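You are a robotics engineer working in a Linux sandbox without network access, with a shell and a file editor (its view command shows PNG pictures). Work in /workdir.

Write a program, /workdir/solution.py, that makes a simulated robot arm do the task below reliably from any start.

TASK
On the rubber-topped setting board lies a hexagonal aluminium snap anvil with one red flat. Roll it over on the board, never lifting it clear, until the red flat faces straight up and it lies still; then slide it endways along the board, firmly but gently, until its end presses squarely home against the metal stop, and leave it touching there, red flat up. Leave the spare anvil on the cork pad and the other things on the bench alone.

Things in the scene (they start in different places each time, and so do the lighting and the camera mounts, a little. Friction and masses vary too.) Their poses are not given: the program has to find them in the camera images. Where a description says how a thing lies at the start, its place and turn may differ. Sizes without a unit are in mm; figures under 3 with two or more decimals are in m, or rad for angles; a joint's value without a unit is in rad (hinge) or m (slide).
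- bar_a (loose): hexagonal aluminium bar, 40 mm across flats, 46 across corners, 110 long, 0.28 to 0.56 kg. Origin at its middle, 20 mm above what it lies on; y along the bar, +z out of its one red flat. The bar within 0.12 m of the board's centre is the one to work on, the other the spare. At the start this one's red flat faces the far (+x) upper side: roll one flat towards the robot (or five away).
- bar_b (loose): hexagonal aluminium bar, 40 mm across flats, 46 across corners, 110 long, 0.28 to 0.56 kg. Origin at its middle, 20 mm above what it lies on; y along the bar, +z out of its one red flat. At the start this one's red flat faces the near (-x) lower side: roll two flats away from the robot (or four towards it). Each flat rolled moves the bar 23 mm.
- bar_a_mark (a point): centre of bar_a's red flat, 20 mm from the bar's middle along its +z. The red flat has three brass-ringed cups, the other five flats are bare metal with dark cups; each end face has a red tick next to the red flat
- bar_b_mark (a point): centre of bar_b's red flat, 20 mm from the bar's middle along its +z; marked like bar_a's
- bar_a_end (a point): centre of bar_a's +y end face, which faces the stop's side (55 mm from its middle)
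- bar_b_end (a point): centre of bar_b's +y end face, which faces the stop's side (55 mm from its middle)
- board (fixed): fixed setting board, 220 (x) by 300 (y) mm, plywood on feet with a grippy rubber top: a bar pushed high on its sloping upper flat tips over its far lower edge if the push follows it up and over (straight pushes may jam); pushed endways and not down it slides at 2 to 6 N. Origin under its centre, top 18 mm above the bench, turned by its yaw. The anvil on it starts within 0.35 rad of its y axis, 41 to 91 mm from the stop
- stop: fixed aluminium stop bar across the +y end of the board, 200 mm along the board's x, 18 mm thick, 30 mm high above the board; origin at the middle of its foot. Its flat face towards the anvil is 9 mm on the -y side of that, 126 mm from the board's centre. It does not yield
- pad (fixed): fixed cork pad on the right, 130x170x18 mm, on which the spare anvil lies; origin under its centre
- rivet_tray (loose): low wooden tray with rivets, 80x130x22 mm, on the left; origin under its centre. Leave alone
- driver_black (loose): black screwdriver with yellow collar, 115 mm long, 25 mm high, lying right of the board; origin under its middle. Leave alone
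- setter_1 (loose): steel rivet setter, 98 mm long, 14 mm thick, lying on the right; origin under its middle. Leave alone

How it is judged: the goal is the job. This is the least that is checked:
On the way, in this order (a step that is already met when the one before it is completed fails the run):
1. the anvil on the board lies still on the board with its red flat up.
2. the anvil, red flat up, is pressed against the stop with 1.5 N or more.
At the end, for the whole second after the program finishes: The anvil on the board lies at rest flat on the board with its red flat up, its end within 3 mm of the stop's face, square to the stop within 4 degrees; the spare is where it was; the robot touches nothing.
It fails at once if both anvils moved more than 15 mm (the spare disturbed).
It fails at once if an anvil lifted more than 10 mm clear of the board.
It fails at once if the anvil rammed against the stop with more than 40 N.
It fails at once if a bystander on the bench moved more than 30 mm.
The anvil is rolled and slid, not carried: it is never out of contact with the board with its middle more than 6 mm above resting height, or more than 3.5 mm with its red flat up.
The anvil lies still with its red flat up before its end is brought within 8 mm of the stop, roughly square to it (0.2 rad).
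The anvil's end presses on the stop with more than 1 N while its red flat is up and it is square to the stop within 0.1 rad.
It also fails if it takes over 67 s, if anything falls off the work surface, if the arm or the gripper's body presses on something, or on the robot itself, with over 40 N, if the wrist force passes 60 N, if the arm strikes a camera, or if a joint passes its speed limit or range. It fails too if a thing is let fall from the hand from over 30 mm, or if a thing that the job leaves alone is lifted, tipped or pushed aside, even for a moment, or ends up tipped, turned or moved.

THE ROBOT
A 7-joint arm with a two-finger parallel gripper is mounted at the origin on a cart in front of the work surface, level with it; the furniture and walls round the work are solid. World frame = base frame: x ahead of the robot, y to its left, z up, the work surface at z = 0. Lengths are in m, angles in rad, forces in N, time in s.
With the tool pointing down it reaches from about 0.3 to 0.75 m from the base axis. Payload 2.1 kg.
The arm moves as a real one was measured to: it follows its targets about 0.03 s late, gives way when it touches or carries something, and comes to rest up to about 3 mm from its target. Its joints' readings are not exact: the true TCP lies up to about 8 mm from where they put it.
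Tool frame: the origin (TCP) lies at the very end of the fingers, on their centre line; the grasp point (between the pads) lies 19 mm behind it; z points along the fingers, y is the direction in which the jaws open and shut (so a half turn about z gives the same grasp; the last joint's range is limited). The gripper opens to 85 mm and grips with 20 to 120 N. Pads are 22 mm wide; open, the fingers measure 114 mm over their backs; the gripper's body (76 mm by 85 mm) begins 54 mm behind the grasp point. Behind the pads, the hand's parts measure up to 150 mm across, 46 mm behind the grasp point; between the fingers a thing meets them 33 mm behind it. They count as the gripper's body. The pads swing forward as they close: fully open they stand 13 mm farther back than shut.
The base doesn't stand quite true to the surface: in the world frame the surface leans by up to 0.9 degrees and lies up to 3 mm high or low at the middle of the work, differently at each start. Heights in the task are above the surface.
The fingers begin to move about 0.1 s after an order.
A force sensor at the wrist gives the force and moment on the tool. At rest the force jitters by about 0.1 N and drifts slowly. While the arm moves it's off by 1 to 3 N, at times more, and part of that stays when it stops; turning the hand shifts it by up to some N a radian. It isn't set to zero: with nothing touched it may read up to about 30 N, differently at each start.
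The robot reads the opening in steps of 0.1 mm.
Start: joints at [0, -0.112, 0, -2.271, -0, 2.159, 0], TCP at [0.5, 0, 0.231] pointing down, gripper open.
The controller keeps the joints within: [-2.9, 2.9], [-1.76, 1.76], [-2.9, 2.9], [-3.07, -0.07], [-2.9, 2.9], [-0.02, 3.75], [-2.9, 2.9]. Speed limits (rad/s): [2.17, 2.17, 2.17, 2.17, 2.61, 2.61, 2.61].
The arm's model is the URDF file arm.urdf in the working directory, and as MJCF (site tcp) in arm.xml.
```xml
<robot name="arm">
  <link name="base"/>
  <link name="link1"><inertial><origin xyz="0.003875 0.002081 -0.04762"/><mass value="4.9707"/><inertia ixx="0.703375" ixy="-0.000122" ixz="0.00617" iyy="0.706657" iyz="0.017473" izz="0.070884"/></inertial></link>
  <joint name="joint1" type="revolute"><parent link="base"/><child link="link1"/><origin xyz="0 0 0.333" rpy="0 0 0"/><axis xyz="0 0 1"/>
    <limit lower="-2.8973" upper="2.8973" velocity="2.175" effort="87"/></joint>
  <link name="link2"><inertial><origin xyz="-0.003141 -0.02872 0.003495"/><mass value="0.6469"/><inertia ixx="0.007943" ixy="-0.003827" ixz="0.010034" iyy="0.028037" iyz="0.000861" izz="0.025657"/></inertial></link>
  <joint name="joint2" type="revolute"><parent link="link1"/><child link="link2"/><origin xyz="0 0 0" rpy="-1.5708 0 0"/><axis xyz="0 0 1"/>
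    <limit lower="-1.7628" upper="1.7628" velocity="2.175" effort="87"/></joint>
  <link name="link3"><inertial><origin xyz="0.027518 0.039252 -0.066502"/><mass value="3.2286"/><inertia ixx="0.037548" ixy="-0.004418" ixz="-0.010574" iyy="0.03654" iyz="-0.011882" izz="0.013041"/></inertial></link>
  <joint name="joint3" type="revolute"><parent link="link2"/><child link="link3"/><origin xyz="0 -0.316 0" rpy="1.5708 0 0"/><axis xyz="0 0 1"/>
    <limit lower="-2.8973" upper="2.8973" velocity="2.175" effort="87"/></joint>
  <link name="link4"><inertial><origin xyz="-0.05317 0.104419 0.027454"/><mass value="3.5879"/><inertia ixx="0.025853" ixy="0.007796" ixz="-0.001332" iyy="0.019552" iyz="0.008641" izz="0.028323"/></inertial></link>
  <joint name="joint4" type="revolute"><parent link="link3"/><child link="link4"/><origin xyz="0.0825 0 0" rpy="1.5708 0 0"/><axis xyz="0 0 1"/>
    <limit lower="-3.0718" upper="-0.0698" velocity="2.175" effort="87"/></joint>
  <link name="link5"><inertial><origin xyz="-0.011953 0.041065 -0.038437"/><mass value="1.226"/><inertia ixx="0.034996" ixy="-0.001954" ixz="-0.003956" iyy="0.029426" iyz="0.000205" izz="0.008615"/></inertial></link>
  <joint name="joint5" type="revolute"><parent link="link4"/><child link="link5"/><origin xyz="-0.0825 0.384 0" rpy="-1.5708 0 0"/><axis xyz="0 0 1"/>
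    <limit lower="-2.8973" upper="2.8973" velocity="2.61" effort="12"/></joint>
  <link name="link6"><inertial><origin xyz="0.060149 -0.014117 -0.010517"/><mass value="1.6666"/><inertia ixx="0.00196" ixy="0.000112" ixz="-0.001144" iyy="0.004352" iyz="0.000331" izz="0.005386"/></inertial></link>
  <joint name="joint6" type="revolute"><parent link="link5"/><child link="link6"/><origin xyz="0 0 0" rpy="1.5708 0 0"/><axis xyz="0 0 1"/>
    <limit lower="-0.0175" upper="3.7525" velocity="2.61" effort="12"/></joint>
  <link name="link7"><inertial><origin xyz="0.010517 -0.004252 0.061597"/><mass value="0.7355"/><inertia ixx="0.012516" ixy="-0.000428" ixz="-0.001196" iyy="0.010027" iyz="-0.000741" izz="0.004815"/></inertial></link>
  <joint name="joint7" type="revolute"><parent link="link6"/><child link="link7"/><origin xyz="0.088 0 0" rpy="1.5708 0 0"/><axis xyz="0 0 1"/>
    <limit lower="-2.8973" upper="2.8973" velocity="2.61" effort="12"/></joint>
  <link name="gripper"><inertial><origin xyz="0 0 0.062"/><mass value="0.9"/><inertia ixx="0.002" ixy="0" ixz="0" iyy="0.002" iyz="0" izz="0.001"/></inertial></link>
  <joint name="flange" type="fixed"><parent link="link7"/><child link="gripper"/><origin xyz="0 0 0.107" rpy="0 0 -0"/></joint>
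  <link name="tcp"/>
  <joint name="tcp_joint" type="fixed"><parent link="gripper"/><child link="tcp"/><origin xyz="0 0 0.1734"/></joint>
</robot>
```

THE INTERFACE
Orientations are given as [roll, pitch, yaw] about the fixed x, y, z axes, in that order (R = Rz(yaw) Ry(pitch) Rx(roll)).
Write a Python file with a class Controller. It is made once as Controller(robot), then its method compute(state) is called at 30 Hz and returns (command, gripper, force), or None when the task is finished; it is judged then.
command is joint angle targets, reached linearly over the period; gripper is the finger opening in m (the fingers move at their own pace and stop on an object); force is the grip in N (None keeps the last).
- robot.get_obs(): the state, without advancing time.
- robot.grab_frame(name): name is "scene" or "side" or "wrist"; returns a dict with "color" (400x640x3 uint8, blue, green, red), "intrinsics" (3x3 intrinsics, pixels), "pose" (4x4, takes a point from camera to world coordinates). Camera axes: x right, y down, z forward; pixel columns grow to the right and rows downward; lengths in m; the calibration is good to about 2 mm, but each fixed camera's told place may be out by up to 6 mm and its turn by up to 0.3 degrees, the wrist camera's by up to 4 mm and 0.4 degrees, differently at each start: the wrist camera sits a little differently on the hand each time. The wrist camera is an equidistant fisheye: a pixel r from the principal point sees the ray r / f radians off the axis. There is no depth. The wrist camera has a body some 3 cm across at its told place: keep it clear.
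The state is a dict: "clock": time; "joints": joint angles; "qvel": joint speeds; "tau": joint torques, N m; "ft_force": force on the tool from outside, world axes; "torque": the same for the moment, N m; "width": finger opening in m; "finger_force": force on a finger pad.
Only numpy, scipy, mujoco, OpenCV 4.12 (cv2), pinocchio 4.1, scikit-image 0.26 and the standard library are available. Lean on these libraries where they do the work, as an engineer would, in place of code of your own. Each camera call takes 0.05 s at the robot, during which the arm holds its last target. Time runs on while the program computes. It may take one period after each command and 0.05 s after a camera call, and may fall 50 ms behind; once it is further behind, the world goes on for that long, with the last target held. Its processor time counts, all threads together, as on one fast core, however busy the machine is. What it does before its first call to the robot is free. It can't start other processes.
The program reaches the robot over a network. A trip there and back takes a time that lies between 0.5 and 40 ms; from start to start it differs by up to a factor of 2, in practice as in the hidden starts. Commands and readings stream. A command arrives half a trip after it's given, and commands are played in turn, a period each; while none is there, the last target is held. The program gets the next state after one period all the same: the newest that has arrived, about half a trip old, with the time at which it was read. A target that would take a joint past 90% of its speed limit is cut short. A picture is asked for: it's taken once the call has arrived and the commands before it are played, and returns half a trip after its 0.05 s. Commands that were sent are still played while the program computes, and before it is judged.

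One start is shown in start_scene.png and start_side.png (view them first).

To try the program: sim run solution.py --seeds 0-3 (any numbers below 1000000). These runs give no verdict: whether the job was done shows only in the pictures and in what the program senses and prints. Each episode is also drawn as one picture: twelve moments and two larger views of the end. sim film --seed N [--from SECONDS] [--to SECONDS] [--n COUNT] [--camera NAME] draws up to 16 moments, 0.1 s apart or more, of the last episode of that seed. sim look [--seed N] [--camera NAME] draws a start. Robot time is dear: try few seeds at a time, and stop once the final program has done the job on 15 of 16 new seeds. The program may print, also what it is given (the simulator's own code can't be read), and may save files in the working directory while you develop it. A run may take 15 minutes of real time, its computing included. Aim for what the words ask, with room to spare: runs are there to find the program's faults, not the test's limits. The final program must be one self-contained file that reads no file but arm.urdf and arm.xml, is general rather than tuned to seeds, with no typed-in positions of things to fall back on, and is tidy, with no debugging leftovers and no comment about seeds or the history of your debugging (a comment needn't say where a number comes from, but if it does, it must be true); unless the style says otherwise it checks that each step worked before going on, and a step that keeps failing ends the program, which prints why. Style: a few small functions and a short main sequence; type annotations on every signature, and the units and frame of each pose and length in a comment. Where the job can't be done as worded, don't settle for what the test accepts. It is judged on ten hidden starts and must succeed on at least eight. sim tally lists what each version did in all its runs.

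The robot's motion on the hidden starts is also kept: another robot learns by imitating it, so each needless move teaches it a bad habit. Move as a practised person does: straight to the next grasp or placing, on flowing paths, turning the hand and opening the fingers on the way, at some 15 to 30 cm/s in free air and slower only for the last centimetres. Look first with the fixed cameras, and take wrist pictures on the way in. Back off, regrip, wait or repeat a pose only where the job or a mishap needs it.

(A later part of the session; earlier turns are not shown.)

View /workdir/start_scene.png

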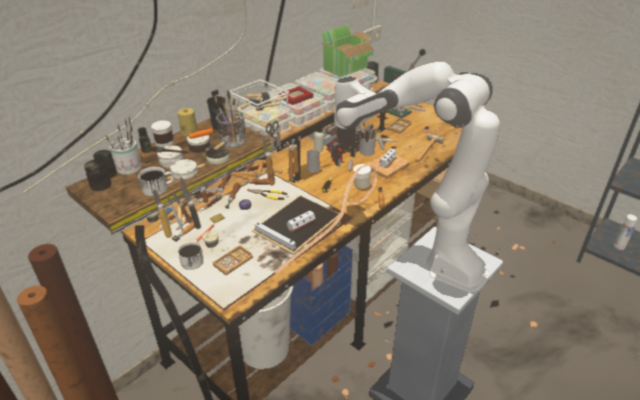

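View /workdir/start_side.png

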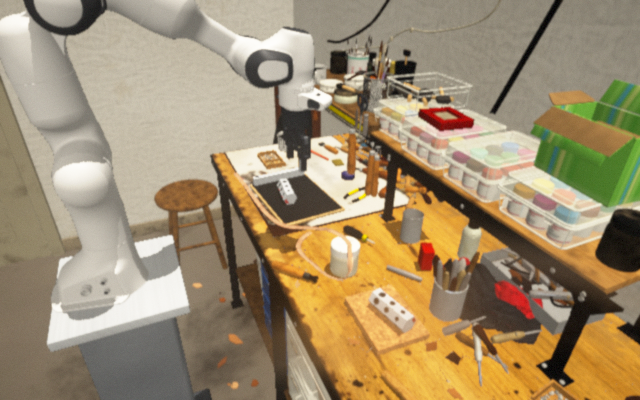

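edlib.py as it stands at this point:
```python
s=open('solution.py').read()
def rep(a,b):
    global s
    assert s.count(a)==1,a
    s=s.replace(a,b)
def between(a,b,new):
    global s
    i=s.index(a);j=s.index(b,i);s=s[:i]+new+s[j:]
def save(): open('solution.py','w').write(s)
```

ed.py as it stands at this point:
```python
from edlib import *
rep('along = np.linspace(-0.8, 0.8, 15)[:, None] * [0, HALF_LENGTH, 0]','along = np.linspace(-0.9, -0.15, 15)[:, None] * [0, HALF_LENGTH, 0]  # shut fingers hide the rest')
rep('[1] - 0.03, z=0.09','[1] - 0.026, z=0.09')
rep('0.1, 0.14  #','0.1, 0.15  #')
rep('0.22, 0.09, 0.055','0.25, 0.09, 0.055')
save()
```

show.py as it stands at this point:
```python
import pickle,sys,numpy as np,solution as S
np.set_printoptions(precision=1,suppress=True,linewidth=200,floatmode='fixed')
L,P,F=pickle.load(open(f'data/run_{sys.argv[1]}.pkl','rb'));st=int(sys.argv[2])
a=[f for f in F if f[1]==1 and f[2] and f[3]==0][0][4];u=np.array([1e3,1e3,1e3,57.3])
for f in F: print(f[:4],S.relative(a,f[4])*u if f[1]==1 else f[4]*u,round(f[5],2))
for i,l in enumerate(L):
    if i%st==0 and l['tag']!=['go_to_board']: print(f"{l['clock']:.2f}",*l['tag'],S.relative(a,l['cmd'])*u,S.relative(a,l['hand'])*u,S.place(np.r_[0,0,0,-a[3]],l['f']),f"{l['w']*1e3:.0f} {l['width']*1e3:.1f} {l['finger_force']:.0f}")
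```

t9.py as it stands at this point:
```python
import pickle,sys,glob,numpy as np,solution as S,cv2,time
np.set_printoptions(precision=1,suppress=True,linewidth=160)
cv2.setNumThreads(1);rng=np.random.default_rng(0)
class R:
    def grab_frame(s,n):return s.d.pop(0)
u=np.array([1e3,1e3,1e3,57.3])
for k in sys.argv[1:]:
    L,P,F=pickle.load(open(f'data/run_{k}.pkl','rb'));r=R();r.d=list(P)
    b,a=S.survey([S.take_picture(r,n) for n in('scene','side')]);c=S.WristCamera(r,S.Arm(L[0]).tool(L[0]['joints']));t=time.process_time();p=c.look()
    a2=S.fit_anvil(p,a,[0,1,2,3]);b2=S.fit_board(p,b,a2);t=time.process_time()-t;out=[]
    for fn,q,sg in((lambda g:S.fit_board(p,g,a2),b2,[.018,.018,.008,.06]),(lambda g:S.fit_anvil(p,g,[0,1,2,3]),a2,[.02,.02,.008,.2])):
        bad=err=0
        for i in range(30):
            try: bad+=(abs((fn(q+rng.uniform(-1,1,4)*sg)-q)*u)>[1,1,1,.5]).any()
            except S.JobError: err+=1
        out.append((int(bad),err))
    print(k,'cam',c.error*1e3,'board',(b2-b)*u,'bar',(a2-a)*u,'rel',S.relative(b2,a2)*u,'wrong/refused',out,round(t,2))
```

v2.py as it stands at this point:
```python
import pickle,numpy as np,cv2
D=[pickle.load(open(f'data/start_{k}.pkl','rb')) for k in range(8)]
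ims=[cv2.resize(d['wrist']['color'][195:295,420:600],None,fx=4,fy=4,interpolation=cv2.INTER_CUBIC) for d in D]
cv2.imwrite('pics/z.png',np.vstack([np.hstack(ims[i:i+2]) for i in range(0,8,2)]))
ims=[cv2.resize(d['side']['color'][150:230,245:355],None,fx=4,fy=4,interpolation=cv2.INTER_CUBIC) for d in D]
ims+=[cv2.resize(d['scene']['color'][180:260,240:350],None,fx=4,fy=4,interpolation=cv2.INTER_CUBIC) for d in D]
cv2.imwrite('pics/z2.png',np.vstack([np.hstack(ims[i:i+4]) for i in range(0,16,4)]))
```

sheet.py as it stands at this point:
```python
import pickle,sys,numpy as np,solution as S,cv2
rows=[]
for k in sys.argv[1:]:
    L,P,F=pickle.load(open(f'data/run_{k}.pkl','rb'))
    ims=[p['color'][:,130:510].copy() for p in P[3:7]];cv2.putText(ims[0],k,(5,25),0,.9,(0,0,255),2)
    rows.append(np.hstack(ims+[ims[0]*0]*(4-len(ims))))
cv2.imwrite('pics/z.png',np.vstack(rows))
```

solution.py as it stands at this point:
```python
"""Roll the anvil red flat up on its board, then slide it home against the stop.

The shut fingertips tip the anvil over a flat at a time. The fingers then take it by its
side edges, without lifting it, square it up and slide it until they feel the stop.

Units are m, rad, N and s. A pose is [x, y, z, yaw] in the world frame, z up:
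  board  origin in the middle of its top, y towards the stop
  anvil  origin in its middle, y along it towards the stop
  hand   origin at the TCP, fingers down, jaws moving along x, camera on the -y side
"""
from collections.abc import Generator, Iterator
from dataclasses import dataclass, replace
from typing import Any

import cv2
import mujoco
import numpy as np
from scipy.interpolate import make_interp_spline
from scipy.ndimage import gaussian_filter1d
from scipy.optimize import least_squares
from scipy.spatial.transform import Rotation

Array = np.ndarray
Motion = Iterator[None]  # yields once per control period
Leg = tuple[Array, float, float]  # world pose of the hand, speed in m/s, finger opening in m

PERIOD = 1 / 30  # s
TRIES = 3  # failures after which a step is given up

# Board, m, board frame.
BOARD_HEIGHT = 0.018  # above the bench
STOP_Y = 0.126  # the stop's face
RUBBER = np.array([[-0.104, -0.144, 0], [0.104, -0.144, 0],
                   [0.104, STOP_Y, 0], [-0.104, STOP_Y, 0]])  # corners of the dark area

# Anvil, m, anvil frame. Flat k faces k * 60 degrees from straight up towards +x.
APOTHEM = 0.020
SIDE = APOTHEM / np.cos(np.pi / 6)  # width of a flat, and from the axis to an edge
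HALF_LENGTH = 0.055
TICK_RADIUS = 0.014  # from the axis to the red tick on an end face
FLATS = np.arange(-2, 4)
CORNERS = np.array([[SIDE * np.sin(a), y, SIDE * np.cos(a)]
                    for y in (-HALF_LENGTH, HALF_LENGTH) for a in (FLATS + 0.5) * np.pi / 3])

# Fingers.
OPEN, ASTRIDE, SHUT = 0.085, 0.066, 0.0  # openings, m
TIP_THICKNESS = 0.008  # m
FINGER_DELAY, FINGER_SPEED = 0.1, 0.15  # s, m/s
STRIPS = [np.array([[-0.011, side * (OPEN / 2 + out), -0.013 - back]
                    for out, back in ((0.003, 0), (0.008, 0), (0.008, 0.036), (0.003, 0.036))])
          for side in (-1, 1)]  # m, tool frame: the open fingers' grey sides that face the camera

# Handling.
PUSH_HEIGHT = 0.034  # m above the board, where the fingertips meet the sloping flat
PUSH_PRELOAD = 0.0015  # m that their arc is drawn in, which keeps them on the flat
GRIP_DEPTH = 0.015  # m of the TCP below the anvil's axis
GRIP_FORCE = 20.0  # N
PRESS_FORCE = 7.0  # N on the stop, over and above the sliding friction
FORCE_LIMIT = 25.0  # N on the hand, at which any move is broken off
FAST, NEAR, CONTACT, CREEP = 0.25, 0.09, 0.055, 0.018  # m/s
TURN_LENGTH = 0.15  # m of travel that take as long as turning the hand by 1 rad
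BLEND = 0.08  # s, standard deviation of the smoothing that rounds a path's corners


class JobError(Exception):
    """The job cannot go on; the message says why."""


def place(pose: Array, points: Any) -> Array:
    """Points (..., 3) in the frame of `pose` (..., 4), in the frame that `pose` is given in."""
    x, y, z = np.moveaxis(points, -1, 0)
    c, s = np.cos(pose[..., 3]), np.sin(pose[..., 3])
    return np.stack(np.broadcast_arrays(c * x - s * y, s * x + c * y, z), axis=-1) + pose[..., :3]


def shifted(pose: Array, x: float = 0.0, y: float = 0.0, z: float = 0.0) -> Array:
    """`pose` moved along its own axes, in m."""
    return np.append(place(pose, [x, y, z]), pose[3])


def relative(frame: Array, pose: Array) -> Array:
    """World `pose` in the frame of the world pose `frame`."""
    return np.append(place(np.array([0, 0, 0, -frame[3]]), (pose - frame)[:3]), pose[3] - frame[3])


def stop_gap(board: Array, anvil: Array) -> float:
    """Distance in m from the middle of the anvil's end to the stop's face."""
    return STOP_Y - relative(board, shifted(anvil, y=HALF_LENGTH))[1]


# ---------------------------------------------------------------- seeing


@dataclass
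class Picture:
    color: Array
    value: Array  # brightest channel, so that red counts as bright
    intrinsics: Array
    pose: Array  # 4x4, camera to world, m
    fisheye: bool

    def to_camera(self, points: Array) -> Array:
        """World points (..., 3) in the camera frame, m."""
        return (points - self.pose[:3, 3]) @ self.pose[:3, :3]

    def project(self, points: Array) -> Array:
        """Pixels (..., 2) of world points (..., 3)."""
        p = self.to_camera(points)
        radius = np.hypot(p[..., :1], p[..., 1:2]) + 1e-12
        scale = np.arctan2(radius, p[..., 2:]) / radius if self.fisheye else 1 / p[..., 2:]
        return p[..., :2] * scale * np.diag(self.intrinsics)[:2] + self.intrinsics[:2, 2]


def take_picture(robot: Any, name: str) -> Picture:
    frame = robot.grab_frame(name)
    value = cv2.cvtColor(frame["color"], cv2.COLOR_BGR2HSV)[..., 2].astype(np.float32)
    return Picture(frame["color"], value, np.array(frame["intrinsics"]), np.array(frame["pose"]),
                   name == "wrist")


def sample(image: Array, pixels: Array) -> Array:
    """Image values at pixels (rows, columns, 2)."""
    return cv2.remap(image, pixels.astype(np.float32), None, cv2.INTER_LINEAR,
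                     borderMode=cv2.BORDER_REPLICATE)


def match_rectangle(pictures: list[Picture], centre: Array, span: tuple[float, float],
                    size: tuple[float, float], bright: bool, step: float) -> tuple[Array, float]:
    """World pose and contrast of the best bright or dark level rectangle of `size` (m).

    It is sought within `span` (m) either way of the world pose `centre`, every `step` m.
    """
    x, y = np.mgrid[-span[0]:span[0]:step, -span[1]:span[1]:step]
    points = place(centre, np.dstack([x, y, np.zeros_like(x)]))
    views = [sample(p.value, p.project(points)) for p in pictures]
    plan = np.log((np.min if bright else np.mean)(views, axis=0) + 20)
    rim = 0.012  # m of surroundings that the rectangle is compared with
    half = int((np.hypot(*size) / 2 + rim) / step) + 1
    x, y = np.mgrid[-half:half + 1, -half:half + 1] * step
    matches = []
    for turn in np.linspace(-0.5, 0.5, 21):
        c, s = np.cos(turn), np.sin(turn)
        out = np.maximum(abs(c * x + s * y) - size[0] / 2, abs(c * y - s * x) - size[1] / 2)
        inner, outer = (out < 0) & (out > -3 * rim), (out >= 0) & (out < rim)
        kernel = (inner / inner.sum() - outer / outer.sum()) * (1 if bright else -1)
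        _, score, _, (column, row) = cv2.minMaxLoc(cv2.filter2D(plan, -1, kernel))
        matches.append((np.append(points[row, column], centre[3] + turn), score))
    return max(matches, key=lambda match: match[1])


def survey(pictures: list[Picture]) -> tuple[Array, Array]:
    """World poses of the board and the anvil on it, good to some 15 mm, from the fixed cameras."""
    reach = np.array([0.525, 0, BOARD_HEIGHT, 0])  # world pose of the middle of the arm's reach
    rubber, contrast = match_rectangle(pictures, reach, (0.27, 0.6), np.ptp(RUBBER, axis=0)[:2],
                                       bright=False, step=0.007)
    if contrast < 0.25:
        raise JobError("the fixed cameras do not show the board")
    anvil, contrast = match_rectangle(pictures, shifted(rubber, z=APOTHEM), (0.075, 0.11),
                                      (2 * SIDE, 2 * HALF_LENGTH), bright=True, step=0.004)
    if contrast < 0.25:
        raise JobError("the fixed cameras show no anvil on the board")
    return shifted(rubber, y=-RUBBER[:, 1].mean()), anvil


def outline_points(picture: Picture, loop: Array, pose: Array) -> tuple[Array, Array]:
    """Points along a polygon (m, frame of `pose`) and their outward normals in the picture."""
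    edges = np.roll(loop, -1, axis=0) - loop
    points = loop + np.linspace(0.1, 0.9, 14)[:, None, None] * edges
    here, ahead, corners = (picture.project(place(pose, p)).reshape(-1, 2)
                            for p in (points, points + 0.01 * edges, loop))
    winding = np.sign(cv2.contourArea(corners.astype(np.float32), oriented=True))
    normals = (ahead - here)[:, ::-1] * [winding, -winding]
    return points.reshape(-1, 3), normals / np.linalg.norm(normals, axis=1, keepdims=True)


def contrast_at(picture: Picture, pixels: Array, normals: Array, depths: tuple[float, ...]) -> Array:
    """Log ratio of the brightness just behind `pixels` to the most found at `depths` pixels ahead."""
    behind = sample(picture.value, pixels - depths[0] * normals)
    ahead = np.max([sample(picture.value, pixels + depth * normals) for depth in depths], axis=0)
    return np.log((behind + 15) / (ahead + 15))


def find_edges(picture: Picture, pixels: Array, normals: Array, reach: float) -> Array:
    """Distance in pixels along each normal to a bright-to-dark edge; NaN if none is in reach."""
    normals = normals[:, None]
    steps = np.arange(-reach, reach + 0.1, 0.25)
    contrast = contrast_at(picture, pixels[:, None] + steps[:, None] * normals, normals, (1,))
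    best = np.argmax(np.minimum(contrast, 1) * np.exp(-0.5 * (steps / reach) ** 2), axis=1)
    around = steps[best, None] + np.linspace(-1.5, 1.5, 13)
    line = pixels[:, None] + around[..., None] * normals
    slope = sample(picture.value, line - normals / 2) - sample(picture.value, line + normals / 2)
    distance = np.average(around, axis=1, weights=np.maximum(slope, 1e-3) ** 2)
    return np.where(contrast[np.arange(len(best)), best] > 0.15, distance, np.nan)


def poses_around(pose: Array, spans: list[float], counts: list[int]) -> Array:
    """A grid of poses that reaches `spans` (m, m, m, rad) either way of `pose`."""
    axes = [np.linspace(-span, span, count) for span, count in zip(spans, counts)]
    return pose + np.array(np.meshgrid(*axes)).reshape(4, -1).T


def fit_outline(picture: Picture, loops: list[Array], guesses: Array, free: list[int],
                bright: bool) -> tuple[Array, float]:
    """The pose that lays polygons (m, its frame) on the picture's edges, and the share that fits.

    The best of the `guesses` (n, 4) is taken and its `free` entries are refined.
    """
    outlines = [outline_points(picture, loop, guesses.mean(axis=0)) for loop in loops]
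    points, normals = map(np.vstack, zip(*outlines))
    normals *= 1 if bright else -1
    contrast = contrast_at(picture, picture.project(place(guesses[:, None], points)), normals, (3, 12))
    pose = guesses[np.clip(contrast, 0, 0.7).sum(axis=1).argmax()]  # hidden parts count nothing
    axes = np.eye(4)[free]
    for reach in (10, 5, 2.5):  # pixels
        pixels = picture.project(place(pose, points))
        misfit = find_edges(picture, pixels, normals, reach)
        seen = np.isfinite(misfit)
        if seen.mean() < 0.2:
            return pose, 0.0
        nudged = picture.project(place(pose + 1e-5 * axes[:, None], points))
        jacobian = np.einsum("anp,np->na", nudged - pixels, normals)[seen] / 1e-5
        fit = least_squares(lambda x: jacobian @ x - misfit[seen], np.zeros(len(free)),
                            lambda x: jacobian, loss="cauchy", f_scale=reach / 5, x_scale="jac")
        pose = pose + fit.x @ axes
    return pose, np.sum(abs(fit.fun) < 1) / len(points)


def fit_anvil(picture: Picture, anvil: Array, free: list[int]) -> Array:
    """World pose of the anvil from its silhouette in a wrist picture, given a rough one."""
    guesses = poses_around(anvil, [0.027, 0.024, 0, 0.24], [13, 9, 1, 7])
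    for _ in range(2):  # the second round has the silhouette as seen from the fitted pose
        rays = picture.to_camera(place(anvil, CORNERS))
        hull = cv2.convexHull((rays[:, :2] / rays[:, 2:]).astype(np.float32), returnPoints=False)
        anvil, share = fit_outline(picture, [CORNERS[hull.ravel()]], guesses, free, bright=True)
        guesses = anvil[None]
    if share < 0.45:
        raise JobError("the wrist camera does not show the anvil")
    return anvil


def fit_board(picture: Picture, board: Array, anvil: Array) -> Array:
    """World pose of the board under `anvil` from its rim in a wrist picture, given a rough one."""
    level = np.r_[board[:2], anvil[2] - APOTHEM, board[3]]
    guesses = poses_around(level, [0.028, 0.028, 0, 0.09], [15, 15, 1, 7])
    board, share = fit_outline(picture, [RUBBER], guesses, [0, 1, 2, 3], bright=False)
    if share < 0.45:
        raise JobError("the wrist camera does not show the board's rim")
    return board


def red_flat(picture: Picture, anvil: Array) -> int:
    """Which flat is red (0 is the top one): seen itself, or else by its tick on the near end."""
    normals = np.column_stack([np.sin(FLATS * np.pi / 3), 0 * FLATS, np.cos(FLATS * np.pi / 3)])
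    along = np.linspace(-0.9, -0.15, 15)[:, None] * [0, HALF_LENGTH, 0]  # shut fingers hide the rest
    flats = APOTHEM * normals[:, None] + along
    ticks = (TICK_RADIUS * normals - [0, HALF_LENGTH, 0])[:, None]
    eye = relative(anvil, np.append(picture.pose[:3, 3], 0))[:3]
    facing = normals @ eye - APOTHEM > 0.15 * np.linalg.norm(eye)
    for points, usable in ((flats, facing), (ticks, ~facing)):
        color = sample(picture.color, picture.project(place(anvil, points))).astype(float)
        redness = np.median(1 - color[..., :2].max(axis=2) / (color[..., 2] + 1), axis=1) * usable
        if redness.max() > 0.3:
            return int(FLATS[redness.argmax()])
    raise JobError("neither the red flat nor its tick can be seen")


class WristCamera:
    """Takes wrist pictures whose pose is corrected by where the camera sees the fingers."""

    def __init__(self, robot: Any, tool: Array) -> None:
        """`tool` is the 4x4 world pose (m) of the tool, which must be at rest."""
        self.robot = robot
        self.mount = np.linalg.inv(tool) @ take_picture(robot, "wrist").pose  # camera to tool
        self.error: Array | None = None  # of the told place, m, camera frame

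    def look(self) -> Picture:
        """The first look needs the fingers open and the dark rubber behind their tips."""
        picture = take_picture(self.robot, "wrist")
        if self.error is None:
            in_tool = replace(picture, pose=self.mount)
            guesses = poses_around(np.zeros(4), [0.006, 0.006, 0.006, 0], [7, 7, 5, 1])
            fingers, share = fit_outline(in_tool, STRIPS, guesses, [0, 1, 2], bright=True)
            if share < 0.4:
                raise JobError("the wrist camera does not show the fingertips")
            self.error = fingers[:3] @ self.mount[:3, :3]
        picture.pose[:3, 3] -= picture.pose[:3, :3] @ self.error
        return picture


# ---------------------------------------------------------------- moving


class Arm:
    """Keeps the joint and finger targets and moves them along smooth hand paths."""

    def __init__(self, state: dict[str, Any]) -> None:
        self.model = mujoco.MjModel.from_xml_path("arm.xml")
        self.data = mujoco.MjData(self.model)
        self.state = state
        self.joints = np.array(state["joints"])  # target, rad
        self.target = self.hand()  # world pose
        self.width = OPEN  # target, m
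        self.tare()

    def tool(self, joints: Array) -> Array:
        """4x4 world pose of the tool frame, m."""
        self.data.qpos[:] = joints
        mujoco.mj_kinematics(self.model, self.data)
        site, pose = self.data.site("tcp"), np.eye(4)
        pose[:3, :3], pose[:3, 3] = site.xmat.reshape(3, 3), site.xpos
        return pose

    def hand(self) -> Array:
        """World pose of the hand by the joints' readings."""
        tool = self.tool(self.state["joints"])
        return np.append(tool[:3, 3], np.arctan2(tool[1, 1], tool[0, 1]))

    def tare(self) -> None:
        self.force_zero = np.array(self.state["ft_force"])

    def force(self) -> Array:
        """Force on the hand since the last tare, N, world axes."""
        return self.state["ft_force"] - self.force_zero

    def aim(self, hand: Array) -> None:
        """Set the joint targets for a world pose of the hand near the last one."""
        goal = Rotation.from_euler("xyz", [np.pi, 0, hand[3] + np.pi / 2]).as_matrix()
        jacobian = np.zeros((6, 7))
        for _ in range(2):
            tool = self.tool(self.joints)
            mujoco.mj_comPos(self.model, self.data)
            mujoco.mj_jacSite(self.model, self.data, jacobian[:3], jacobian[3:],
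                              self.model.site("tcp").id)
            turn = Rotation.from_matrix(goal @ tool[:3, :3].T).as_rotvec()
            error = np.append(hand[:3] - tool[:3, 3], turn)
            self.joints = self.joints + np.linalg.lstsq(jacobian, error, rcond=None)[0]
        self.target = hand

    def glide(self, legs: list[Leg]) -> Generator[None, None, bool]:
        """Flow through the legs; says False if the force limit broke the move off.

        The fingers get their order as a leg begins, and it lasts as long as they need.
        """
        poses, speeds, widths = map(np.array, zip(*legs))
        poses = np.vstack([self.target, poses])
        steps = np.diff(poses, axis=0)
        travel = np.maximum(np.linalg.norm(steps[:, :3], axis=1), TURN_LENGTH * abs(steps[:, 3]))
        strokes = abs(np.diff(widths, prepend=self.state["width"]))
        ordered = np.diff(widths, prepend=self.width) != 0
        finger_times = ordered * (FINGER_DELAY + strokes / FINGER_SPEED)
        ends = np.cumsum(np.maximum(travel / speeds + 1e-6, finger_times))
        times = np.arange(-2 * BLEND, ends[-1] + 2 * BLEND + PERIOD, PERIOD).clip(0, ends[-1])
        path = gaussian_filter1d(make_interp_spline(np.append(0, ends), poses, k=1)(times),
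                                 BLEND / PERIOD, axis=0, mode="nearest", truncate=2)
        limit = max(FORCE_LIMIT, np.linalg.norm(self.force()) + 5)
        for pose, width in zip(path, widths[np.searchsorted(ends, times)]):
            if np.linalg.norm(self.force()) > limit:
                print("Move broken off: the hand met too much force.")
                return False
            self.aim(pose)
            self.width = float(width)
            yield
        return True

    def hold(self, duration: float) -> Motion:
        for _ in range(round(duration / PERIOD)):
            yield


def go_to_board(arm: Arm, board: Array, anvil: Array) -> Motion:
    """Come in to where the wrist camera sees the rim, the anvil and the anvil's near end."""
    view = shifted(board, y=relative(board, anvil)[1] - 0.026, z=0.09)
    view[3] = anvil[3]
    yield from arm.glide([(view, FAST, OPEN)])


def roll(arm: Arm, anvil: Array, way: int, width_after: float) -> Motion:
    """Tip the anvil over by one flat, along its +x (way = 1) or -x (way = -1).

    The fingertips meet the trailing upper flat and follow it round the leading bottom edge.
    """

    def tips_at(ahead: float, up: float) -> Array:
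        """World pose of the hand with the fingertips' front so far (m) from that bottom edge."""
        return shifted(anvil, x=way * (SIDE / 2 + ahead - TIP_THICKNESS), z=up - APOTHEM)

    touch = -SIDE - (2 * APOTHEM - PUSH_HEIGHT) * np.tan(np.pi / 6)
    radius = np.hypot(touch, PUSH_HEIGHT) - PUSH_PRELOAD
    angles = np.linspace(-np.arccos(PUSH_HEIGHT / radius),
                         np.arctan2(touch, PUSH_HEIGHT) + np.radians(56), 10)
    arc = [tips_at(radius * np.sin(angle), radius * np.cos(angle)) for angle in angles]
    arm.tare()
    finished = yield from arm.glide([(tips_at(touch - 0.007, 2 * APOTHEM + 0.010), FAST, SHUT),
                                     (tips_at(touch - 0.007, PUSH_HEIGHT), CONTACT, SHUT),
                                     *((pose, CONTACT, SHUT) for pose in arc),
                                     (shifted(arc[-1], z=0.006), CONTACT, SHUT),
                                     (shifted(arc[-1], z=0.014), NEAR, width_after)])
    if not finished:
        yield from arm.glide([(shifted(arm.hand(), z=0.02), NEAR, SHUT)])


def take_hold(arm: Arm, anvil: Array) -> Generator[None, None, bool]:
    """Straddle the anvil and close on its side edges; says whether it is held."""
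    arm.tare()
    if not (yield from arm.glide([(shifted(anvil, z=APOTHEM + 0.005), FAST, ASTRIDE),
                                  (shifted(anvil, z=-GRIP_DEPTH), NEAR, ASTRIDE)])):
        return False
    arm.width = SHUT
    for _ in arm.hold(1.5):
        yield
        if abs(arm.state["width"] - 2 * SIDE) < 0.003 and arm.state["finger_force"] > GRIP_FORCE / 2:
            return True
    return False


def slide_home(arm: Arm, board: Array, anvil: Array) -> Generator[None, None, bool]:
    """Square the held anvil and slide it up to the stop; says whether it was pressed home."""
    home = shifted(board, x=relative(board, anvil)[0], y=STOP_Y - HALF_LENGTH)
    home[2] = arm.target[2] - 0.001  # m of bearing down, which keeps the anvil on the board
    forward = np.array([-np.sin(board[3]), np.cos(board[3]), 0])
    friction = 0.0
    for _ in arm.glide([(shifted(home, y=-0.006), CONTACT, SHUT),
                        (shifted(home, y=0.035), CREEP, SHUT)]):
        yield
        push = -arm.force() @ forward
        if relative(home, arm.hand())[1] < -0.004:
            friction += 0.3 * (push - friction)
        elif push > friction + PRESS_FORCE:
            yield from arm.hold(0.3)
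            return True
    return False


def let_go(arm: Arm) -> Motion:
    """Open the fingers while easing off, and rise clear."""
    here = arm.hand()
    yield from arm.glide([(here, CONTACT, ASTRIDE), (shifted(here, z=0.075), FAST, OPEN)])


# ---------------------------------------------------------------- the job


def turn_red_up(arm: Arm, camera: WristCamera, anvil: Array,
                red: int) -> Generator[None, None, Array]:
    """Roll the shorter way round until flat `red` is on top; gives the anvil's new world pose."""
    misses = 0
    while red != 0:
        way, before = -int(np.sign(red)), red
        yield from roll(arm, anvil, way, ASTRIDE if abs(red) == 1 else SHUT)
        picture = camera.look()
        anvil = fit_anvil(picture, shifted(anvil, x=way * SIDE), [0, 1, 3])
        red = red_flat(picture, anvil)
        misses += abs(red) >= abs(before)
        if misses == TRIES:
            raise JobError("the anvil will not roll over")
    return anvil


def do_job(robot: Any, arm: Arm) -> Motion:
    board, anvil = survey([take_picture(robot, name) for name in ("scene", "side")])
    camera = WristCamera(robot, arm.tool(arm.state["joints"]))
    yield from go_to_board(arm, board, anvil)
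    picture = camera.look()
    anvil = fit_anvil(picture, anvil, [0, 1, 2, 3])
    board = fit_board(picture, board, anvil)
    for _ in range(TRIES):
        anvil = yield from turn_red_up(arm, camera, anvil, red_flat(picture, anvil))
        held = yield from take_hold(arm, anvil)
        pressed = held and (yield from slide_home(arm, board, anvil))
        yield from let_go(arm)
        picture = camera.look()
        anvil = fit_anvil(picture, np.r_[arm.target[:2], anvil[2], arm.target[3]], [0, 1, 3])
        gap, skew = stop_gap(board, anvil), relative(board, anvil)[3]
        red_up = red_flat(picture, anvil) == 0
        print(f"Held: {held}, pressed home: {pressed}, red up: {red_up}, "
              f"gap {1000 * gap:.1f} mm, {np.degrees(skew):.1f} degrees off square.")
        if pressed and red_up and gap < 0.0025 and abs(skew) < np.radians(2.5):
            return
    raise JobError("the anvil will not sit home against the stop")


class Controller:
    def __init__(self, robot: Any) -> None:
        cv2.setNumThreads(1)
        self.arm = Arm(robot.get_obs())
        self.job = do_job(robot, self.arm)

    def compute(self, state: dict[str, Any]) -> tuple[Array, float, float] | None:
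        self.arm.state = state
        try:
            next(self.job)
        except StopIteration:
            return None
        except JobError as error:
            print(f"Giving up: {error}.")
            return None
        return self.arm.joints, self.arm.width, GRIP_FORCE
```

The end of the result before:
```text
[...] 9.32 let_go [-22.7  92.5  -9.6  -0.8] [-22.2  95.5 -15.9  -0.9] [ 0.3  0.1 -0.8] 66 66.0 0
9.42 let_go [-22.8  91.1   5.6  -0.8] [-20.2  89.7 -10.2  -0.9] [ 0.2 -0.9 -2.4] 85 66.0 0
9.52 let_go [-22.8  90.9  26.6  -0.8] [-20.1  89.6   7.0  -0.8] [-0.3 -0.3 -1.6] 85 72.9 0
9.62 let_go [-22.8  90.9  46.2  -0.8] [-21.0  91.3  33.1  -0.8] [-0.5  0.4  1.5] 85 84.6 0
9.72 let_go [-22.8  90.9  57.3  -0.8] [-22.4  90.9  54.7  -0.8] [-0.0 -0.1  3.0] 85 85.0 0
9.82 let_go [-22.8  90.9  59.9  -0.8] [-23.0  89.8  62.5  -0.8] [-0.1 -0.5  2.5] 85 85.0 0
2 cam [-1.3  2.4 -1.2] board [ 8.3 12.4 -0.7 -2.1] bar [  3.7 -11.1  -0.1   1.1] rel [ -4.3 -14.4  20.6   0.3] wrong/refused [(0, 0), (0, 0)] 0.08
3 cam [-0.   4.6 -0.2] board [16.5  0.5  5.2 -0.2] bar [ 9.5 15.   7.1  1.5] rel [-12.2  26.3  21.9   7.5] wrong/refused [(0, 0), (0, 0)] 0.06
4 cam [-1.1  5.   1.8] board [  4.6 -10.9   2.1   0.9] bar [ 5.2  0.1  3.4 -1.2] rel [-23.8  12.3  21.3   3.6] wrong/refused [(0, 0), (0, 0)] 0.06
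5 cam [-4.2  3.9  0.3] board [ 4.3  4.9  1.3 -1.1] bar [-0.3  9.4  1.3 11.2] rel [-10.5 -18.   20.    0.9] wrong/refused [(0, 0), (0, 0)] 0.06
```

```bash
cd /workdir; cat > ed.py <<'E'
from edlib import *
between('def let_go','# ------------------','''def let_go(arm: Arm) -> Motion:
    """Ease off most of the push, so that the hand does not spring forward; open and rise clear."""
    eased = 0.8 * arm.hand() + 0.2 * arm.target
    yield from arm.glide([(eased, NEAR, arm.width)])
    yield from arm.glide([(eased, NEAR, ASTRIDE), (shifted(eased, z=0.075), FAST, OPEN)])


''')
rep('arm.hold(0.3)','arm.hold(0.2)')
rep('gap < 0.0025','gap < 0.003')
save()
E
python ed.py; cat solution.py wrap.py > dev.py && sim run dev.py --seeds 0,2,5-10
```

```text
seed 0: ran (12.44 s, 0.14 s of it while the program computed)
  peaks (forces smoothed over 0.04 s; joint_speed as a share of its limit): {'wrist_N': 14.45, 'joint_speed': 0.43}
  printed:
    Held: True, pressed home: True, red up: True, gap 0.3 mm, -0.1 degrees off square.
    saved 9
    0.73 1.00 1.00 0.59 0.58 0.58 0.96 0.96 0.72 0.72
seed 2: ran (12.79 s, 0.17 s of it while the program computed)
  peaks (forces smoothed over 0.04 s; joint_speed as a share of its limit): {'wrist_N': 14.7, 'joint_speed': 0.43}
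  printed:
    Held: True, pressed home: True, red up: True, gap -0.0 mm, -0.1 degrees off square.
    saved 8
    0.79 1.00 1.00 0.61 0.62 0.62 0.97 0.97 0.75 0.75
seed 5: ran (12.47 s, 0.12 s of it while the program computed)
  peaks (forces smoothed over 0.04 s; joint_speed as a share of its limit): {'wrist_N': 13.18, 'joint_speed': 0.36}
  printed:
    Held: True, pressed home: True, red up: True, gap 0.1 mm, -0.0 degrees off square.
    saved 7
    0.86 1.00 1.00 0.59 0.64 0.65 0.99 0.99 0.74 0.74
seed 6: ran (13.16 s, 0.17 s of it while the program computed)
  peaks (forces smoothed over 0.04 s; joint_speed as a share of its limit): {'wrist_N': 13.45, 'joint_speed': 0.5}
  printed:
    Held: True, pressed home: True, red up: True, gap -1.0 mm, -0.3 degrees off square.
    saved 6
    0.84 1.00 1.00 0.59 0.62 0.62 0.97 0.97 0.71 0.71
seed 7: ran (10.96 s, 0.22 s of it while the program computed)
  peaks (forces smoothed over 0.04 s; joint_speed as a share of its limit): {'wrist_N': 14.18, 'joint_speed': 0.45}
  printed:
    Held: True, pressed home: True, red up: True, gap 0.3 mm, -0.0 degrees off square.
    saved 10
    0.82 1.00 1.00 0.55 0.92 0.91 0.64 0.64
seed 8: ran (13.41 s, 0.19 s of it while the program computed)
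  peaks (forces smoothed over 0.04 s; joint_speed as a share of its limit): {'wrist_N': 12.63, 'joint_speed': 0.3}
  printed:
    Held: True, pressed home: True, red up: True, gap -0.5 mm, -0.1 degrees off square.
    saved 13
    0.82 1.00 1.00 0.62 0.62 0.62 1.00 1.00 0.75 0.75
seed 9: ran (5.59 s, 0.16 s of it while the program computed)
  peaks (forces smoothed over 0.04 s; joint_speed as a share of its limit): {'wrist_N': 4.28, 'joint_speed': 0.43}
  printed:
    Giving up: the wrist camera does not show the anvil.
    saved 11
    0.84 1.00 1.00 0.61 0.40 0.39
seed 10: ran (10.58 s, 0.28 s of it while the program computed)
  peaks (forces smoothed over 0.04 s; joint_speed as a share of its limit): {'wrist_N': 13.02, 'joint_speed': 0.41}
  printed:
    Held: True, pressed home: True, red up: True, gap 0.5 mm, 0.0 degrees off square.
    saved 12
    0.88 1.00 1.00 0.68 1.00 1.00 0.62 0.62
seed 0 drawn, picture: /workdir/pics/film_24_0.png
seed 2 drawn, picture: /workdir/pics/film_24_2.png
seed 5 drawn, picture: /workdir/pics/film_24_5.png
seed 6 drawn, picture: /workdir/pics/film_24_6.png
seed 7 drawn, picture: /workdir/pics/film_24_7.png
seed 8 drawn, picture: /workdir/pics/film_24_8.png
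seed 9 drawn, picture: /workdir/pics/film_24_9.png
seed 10 drawn, picture: /workdir/pics/film_24_10.png
8 run
```

```bash
cd /workdir; python sheet.py 11 10 12 13; python show.py 11 100; python t9.py 6 7 8 9 10 11 12 13
```

View /workdir/pics/z.png

```text
(42, 2, True, 244) [ 2.3 -0.1 -1.4  0.0] 0.84
(42, 1, True, 818) [ 0.0 -0.0 -0.0  0.0] 1.0
(42, 1, True, 0) [0.0 0.0 0.0 0.0] 1.0
(42, 1, False, 1574) [ 34.0  -4.6 -19.1  -3.2] 0.61
(114, 1, True, 818) [22.9  5.4  0.0  0.1] 0.4
(114, 1, True, 0) [23.0  5.4  0.0  0.0] 0.39
3.75 roll [12.7  0.0 20.9  0.0] [ 9.1 -0.1 23.4 -0.1] [-0.0 -0.5  3.4] 0 0.0 2
6 cam [-0.2  3.1 -2.5] board [ -0.  -13.6   3.8  -2.6] bar [-2.7  8.   4.7  6.8] rel [ -5.  -13.7  20.9   3.7] wrong/refused [(0, 0), (0, 0)] 0.06
7 cam [-0.6 -0.9  1.3] board [5.4 9.5 1.5 1.3] bar [5.  4.8 3.9 1.3] rel [-34.2  29.2  22.3   2.8] wrong/refused [(0, 0), (0, 0)] 0.06
8 cam [-1.1  5.   1.8] board [  4.6 -10.8   2.1   0.9] bar [ 5.3  0.1  3.5 -1.1] rel [-23.8  12.3  21.4   3.8] wrong/refused [(0, 0), (0, 0)] 0.06
9 cam [-0.   4.7 -0.3] board [16.3  0.7  5.5 -0.3] bar [ 9.5 15.   7.   1.6] rel [-11.9  26.1  21.4   7.6] wrong/refused [(0, 0), (0, 0)] 0.06
10 cam [-2.6  2.5 -0.4] board [ 11.5 -10.2   3.9   0.6] bar [10.5 -4.7  6.1 -1.3] rel [-0.5  2.4 22.2 -4.7] wrong/refused [(0, 0), (0, 0)] 0.06
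11 cam [ 0.1  2.6 -0.6] board [11.2  5.8  0.5 -1.3] bar [ 8.2  3.9 -0.4 10.5] rel [-34.2   2.7  19.1   3.2] wrong/refused [(0, 0), (0, 0)] 0.06
12 cam [-4.   4.   2.9] board [12.7  7.1  6.9  2.5] bar [12.8  4.   4.9  1.5] rel [-17.3  26.7  18.   -3.8] wrong/refused [(0, 0), (0, 0)] 0.06
13 cam [-3.1  3.5 -0.3] board [ 1.2 12.5  0.6  1.6] bar [ 2.1 -1.3  1.2  0. ] rel [-30.8   4.   20.6  -7.3] wrong/refused [(0, 0), (0, 0)] 0.06
```

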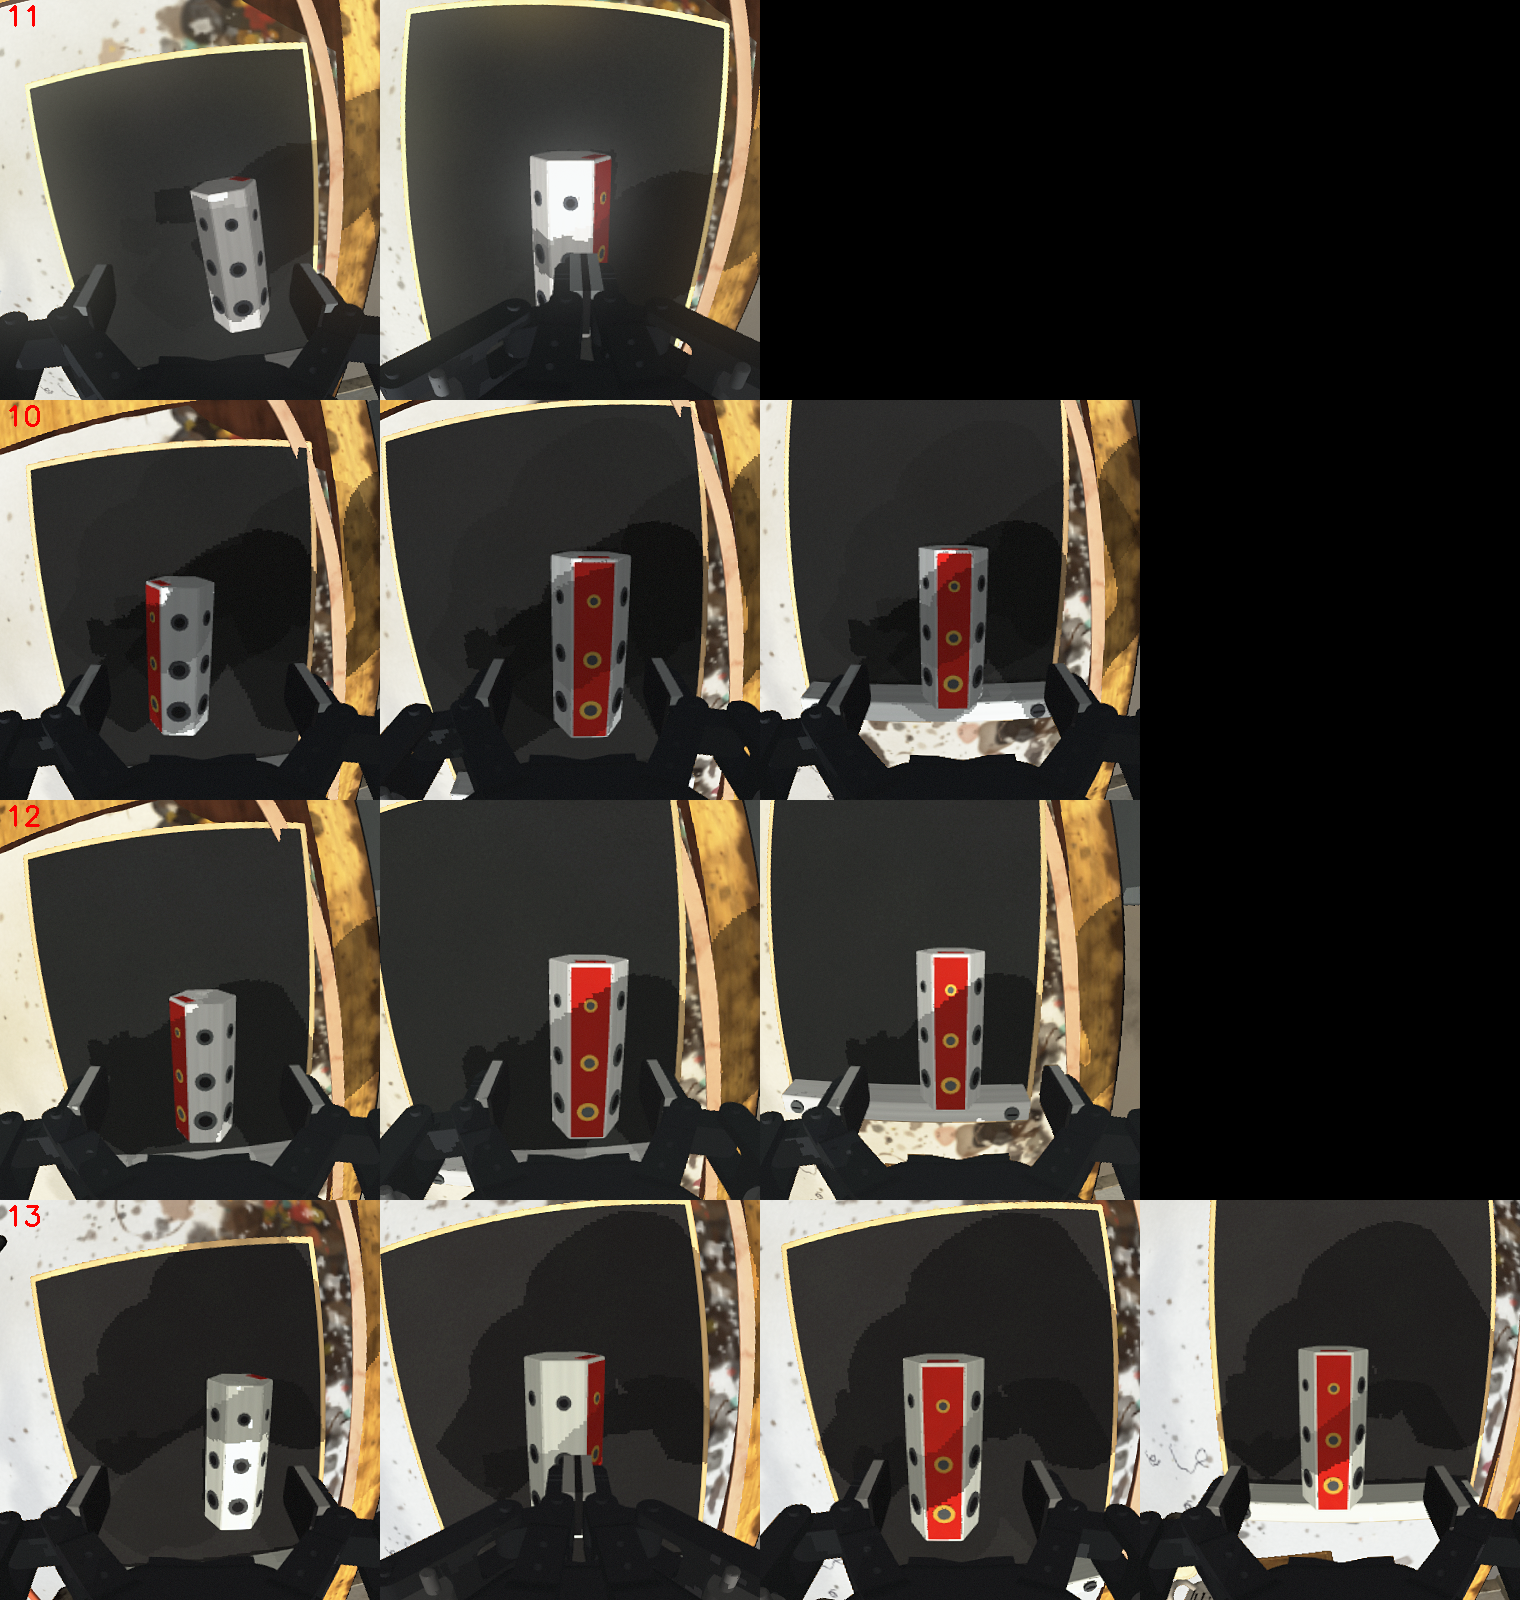

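```bash
cd /workdir; cp solution.py v2.py; cat > ed.py <<'E'
from edlib import *
rep('import gaussian_filter1d','import gaussian_filter1d, maximum_filter1d')
between('def find_edges','def poses_around','''def find_edges(picture: Picture, pixels: Array, normals: Array, reach: float) -> Array:
    """Distance in pixels along each normal to the last bright-to-dark edge in reach, or NaN.

    Taking the last one passes over creases and cups that lie inside a silhouette.
    """
    normals = normals[:, None]
    steps = np.arange(reach, -reach - 0.1, -0.25)
    contrast = contrast_at(picture, pixels[:, None] + steps[:, None] * normals, normals, (1,))
    edges = (contrast > 0.2) & (contrast == maximum_filter1d(contrast, 13, axis=1))
    around = steps[edges.argmax(axis=1), None] + np.linspace(-1.5, 1.5, 13)
    line = pixels[:, None] + around[..., None] * normals
    slope = sample(picture.value, line - normals / 2) - sample(picture.value, line + normals / 2)
    distance = np.average(around, axis=1, weights=np.maximum(slope, 1e-3) ** 2)
    return np.where(edges.any(axis=1), distance, np.nan)


''')
save()
E
python ed.py
cat > stress.py <<'E'
import pickle,sys,numpy as np,cv2,importlib
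from multiprocessing import Pool
import v2 as REF
S=importlib.import_module(sys.argv[1]);cv2.setNumThreads(1)
u=np.array([1e3,1e3,1e3,57.3])
def spoil(im,rng):
    x=im.astype(np.float32)*rng.uniform(.7,1.5)
    x=x+rng.uniform(0,.35)*cv2.GaussianBlur(np.maximum(x-120,0)*1.8,(0,0),rng.uniform(10,30))+rng.uniform(0,20)+rng.normal(0,2,x.shape)
    return np.clip(x,0,255).astype(np.uint8)
class R:
    def __init__(s,d):s.d=list(d)
    def grab_frame(s,n):return s.d.pop(0)
def chain(M,L,P,F,rng):
    r=R(P if rng is None else [dict(p,color=spoil(p['color'],rng)) for p in P]);out=[]
    try:
        b,a=M.survey([M.take_picture(r,n) for n in('scene','side')]);c=M.WristCamera(r,M.Arm(L[0]).tool(L[0]['joints']));p=c.look();out.append(np.r_[c.error,0,0])
        a=M.fit_anvil(p,a,[0,1,2,3]);out.append(np.r_[a,M.red_flat(p,a)]);out.append(np.r_[M.fit_board(p,b,a),0])
        for f in F[5::2]:
            p=c.look();g=f[4]+(0 if rng is None else rng.uniform(-1,1,4)*[.01,.008,0,.05]);g[2]=a[2];a=M.fit_anvil(p,g,[0,1,3]);out.append(np.r_[a,M.red_flat(p,a)])
    except M.JobError as e: out.append(str(e))
    return out
def job(k):
    L,P,F=pickle.load(open(f'data/run_{k}.pkl','rb'));rng=np.random.default_rng(k)
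    ref=chain(S,L,P,F,None);msg=[];mx=np.zeros(4)
    if isinstance(ref[-1],str):return k,'clean fails',ref[-1],len(ref)
    old=chain(REF,L,P,F,None);dold=max(abs((a-b)[:4]*u).max() for a,b in zip(ref,old) if not isinstance(b,str))
    for i in range(12):
        o=chain(S,L,P,F,rng)
        for j,(a,b) in enumerate(zip(o,ref)):
            if isinstance(a,str):msg.append(f'{j}:'+a[-14:]);break
            d=abs(a-b)[:4]*u
            if (d>[1.5,2,1.5,.8]).any() or a[4]!=b[4]:msg.append(f'{j}:WRONG {d.round(1)} {a[4]-b[4]}');break
            mx=np.maximum(mx,d)
    return k,round(dold,1),mx.round(1),msg
with Pool(4) as p:
    for r in p.map(job,map(int,sys.argv[2:])):print(*r)
E
python stress.py v2 $(seq 2 13); echo; python stress.py solution $(seq 2 13)
```

```text
2 0.0 [0.2 0.2 0.6 0.1] []
3 0.0 [0.1 0.2 0.8 0.2] ['3:show the anvil', '3:show the anvil', '3:show the anvil']
4 0.0 [0.1 0.2 0.9 0.3] ['3:show the anvil', '3:show the anvil']
5 0.0 [0.2 0.2 0.4 0. ] ['1:show the anvil', '3:WRONG [3.3 0.7 0.  4.4] 0.0', '3:WRONG [3.3 0.7 0.  4.4] 0.0']
6 0.0 [0.3 0.2 0.6 0.5] ['3:show the anvil', '3:show the anvil']
7 0.0 [0.3 0.2 0.8 0.2] ['3:show the anvil']
8 0.0 [0.2 0.1 0.7 0.3] ['5:show the anvil', '3:show the anvil']
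9 0.0 [0.1 0.2 0.6 0.1] ['4:WRONG [ 8.1  0.8  0.6 10.3] 1.0', '1:show the anvil']
10 0.0 [0.6 0.2 0.3 0.8] ['4:show the anvil', '3:WRONG [0.6 0.1 0.2 0.8] 0.0', '3:WRONG [0.6 0.1 0.  0.8] 0.0', '3:WRONG [0.6 0.1 0.1 0.8] 0.0']
11 clean fails the wrist camera does not show the anvil 4
12 0.0 [0.2 0.1 0.1 0.1] ['4:show the anvil', '0:show the board']
13 0.0 [0.1 0.1 0.6 0.1] ['3:show the anvil', '4:WRONG [2.6 0.  0.3 3.3] 0.0', '4:WRONG [2.6 0.1 0.  3.6] 0.0', '4:WRONG [2.3 0.1 0.  3.1] 0.0']

2 0.1 [0.2 0.2 0.5 0.1] []
3 0.1 [0.2 0.2 0.7 0.2] ['3:show the anvil', '3:show the anvil', '3:show the anvil']
4 0.1 [0.1 0.1 0.9 0.1] ['3:show the anvil', '3:show the anvil']
5 0.1 [0.2 0.2 0.5 0.1] ['1:show the anvil']
6 0.0 [0.3 0.2 0.6 0.6] ['4:WRONG [5.6 0.2 0.5 7.2] -1.0', '5:show the anvil', '4:WRONG [5.7 0.2 0.6 7.4] -1.0', '3:show the anvil']
7 0.2 [0.1 0.1 0.6 0.1] ['3:show the anvil']
8 0.1 [0.2 0.1 0.8 0.4] ['5:show the anvil', '3:show the anvil']
9 0.5 [0.5 0.1 0.6 0.6] ['4:WRONG [0.8 0.7 0.6 1. ] 0.0', '1:show the anvil']
10 0.8 [0.6 0.2 0.3 0.8] ['4:show the anvil', '3:WRONG [0.6 0.1 0.1 0.9] 0.0']
11 0.0 [0.1 0.1 0.5 0. ] ['3:show the anvil']
12 2.9 [0.1 0.1 0.9 0.1] ['4:show the anvil', '0:show the board']
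13 0.1 [0.2 0.1 0.6 0.3] ['3:show the anvil']
```

```bash
cd /workdir; cat > ed.py <<'E'
from edlib import *
between('def outline_points','def contrast_at','''def outline_points(picture: Picture, loop: Array, pose: Array) -> tuple[Array, Array]:
    """Points along a polygon (m, frame of `pose`) and their outward normals in the picture."""
    corners = picture.project(place(pose, loop))
    counts = np.clip(np.linalg.norm(np.roll(corners, -1, axis=0) - corners, axis=1) / 4, 8, 24)
    edges = np.roll(loop, -1, axis=0) - loop
    points = np.vstack([np.linspace(start + 0.1 * edge, start + 0.9 * edge, int(count))
                        for start, edge, count in zip(loop, edges, counts)])
    ahead = points + 0.01 * np.repeat(edges, counts.astype(int), axis=0)
    tangents = picture.project(place(pose, ahead)) - picture.project(place(pose, points))
    winding = np.sign(cv2.contourArea(corners.astype(np.float32), oriented=True))
    normals = tangents[:, ::-1] * [winding, -winding]
    return points, normals / np.linalg.norm(normals, axis=1, keepdims=True)


''')
between('    contrast = contrast_at(picture, picture.project(place(guesses','    axes = np.eye','''    pixels = picture.project(place(guesses[:, None], points))
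    scores = sum(np.clip(contrast_at(picture, pixels, normals, (depth, 12)), 0, 0.35).sum(axis=1)
                 for depth in (3, 7))  # hidden parts of the outline count neither way
    pose = guesses[scores.argmax()]
''')
save()
E
python ed.py; python stress.py solution $(seq 2 13);python t9.py $(seq 2 13)
```

```text
2 0.3 [0.2 0.2 0.6 0. ] []
3 0.3 [0.2 0.2 0.7 0.1] []
4 0.4 [0.1 0.2 0.7 0.1] []
5 0.1 [0.2 0.3 0.4 0. ] ['1:ck can be seen']
6 0.2 [0.2 0.2 0.6 0.5] []
7 0.3 [0.1 0.1 1.  0.2] []
8 0.3 [0.1 0.1 0.9 0.2] ['3:show the anvil']
9 0.4 [0.3 0.2 0.7 0.5] []
10 0.2 [0.5 0.1 0.3 0.8] []
11 0.1 [0.2 0.1 0.5 0. ] []
12 2.9 [0.  0.1 0.4 0. ] ['0:show the board']
13 0.2 [0.1 0.1 0.4 0.1] []
2 cam [-1.3  2.4 -1.2] board [ 8.4 12.5 -0.7 -2.1] bar [  3.7 -11.   -0.4   1. ] rel [ -4.4 -14.3  20.3   0.3] wrong/refused [(0, 0), (0, 0)] 0.08
3 cam [-0.   4.6 -0.2] board [16.4  0.5  5.2 -0.3] bar [ 9.5 15.2  6.8  1.5] rel [-12.1  26.4  21.6   7.5] wrong/refused [(0, 0), (0, 0)] 0.08
4 cam [-1.1  5.   1.9] board [  4.7 -11.1   1.7   0.9] bar [ 5.2  0.2  3.2 -1.1] rel [-24.   12.6  21.5   3.7] wrong/refused [(0, 0), (1, 0)] 0.08
5 cam [-4.2  3.9  0.3] board [ 4.3  4.9  1.4 -1.1] bar [-0.3  9.4  1.2 11.2] rel [-10.5 -18.   19.8   0.9] wrong/refused [(0, 0), (0, 0)] 0.08
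6 cam [-0.2  3.1 -2.4] board [ -0.2 -13.6   3.9  -2.5] bar [-2.7  8.1  4.5  6.8] rel [ -4.9 -13.5  20.6   3.6] wrong/refused [(0, 0), (0, 0)] 0.07
7 cam [-0.6 -0.9  1.2] board [5.3 9.7 1.8 1.3] bar [4.9 4.9 3.5 1.3] rel [-34.2  29.   21.7   2.8] wrong/refused [(0, 0), (0, 0)] 0.09
8 cam [-1.1  5.   1.9] board [  4.6 -10.8   2.1   0.8] bar [ 5.2  0.3  3.2 -1. ] rel [-23.8  12.4  21.1   3.9] wrong/refused [(0, 0), (0, 0)] 0.08
9 cam [-0.   4.7 -0.3] board [16.4  0.6  5.2 -0.3] bar [ 9.5 15.2  6.6  1.6] rel [-12.1  26.3  21.4   7.6] wrong/refused [(0, 0), (0, 0)] 0.08
10 cam [-2.6  2.5 -0.4] board [ 11.5 -10.2   4.    0.6] bar [10.6 -4.6  5.9 -1.2] rel [-0.5  2.5 21.9 -4.8] wrong/refused [(0, 0), (0, 0)] 0.07
11 cam [ 0.1  2.6 -0.6] board [11.2  5.8  0.5 -1.3] bar [ 8.2  4.  -0.5 10.6] rel [-34.3   2.7  19.    3.3] wrong/refused [(0, 0), (0, 0)] 0.09
12 cam [-4.  4.  3.] board [11.6  6.5  4.1  2.2] bar [12.8  4.1  4.7  1.5] rel [-16.3  27.4  20.7  -3.6] wrong/refused [(0, 0), (0, 0)] 0.09
13 cam [-3.1  3.5 -0.3] board [ 1.3 12.6  0.7  1.6] bar [ 2.1 -1.3  1.1  0.1] rel [-30.8   4.   20.4  -7.2] wrong/refused [(0, 0), (0, 0)] 0.08
```

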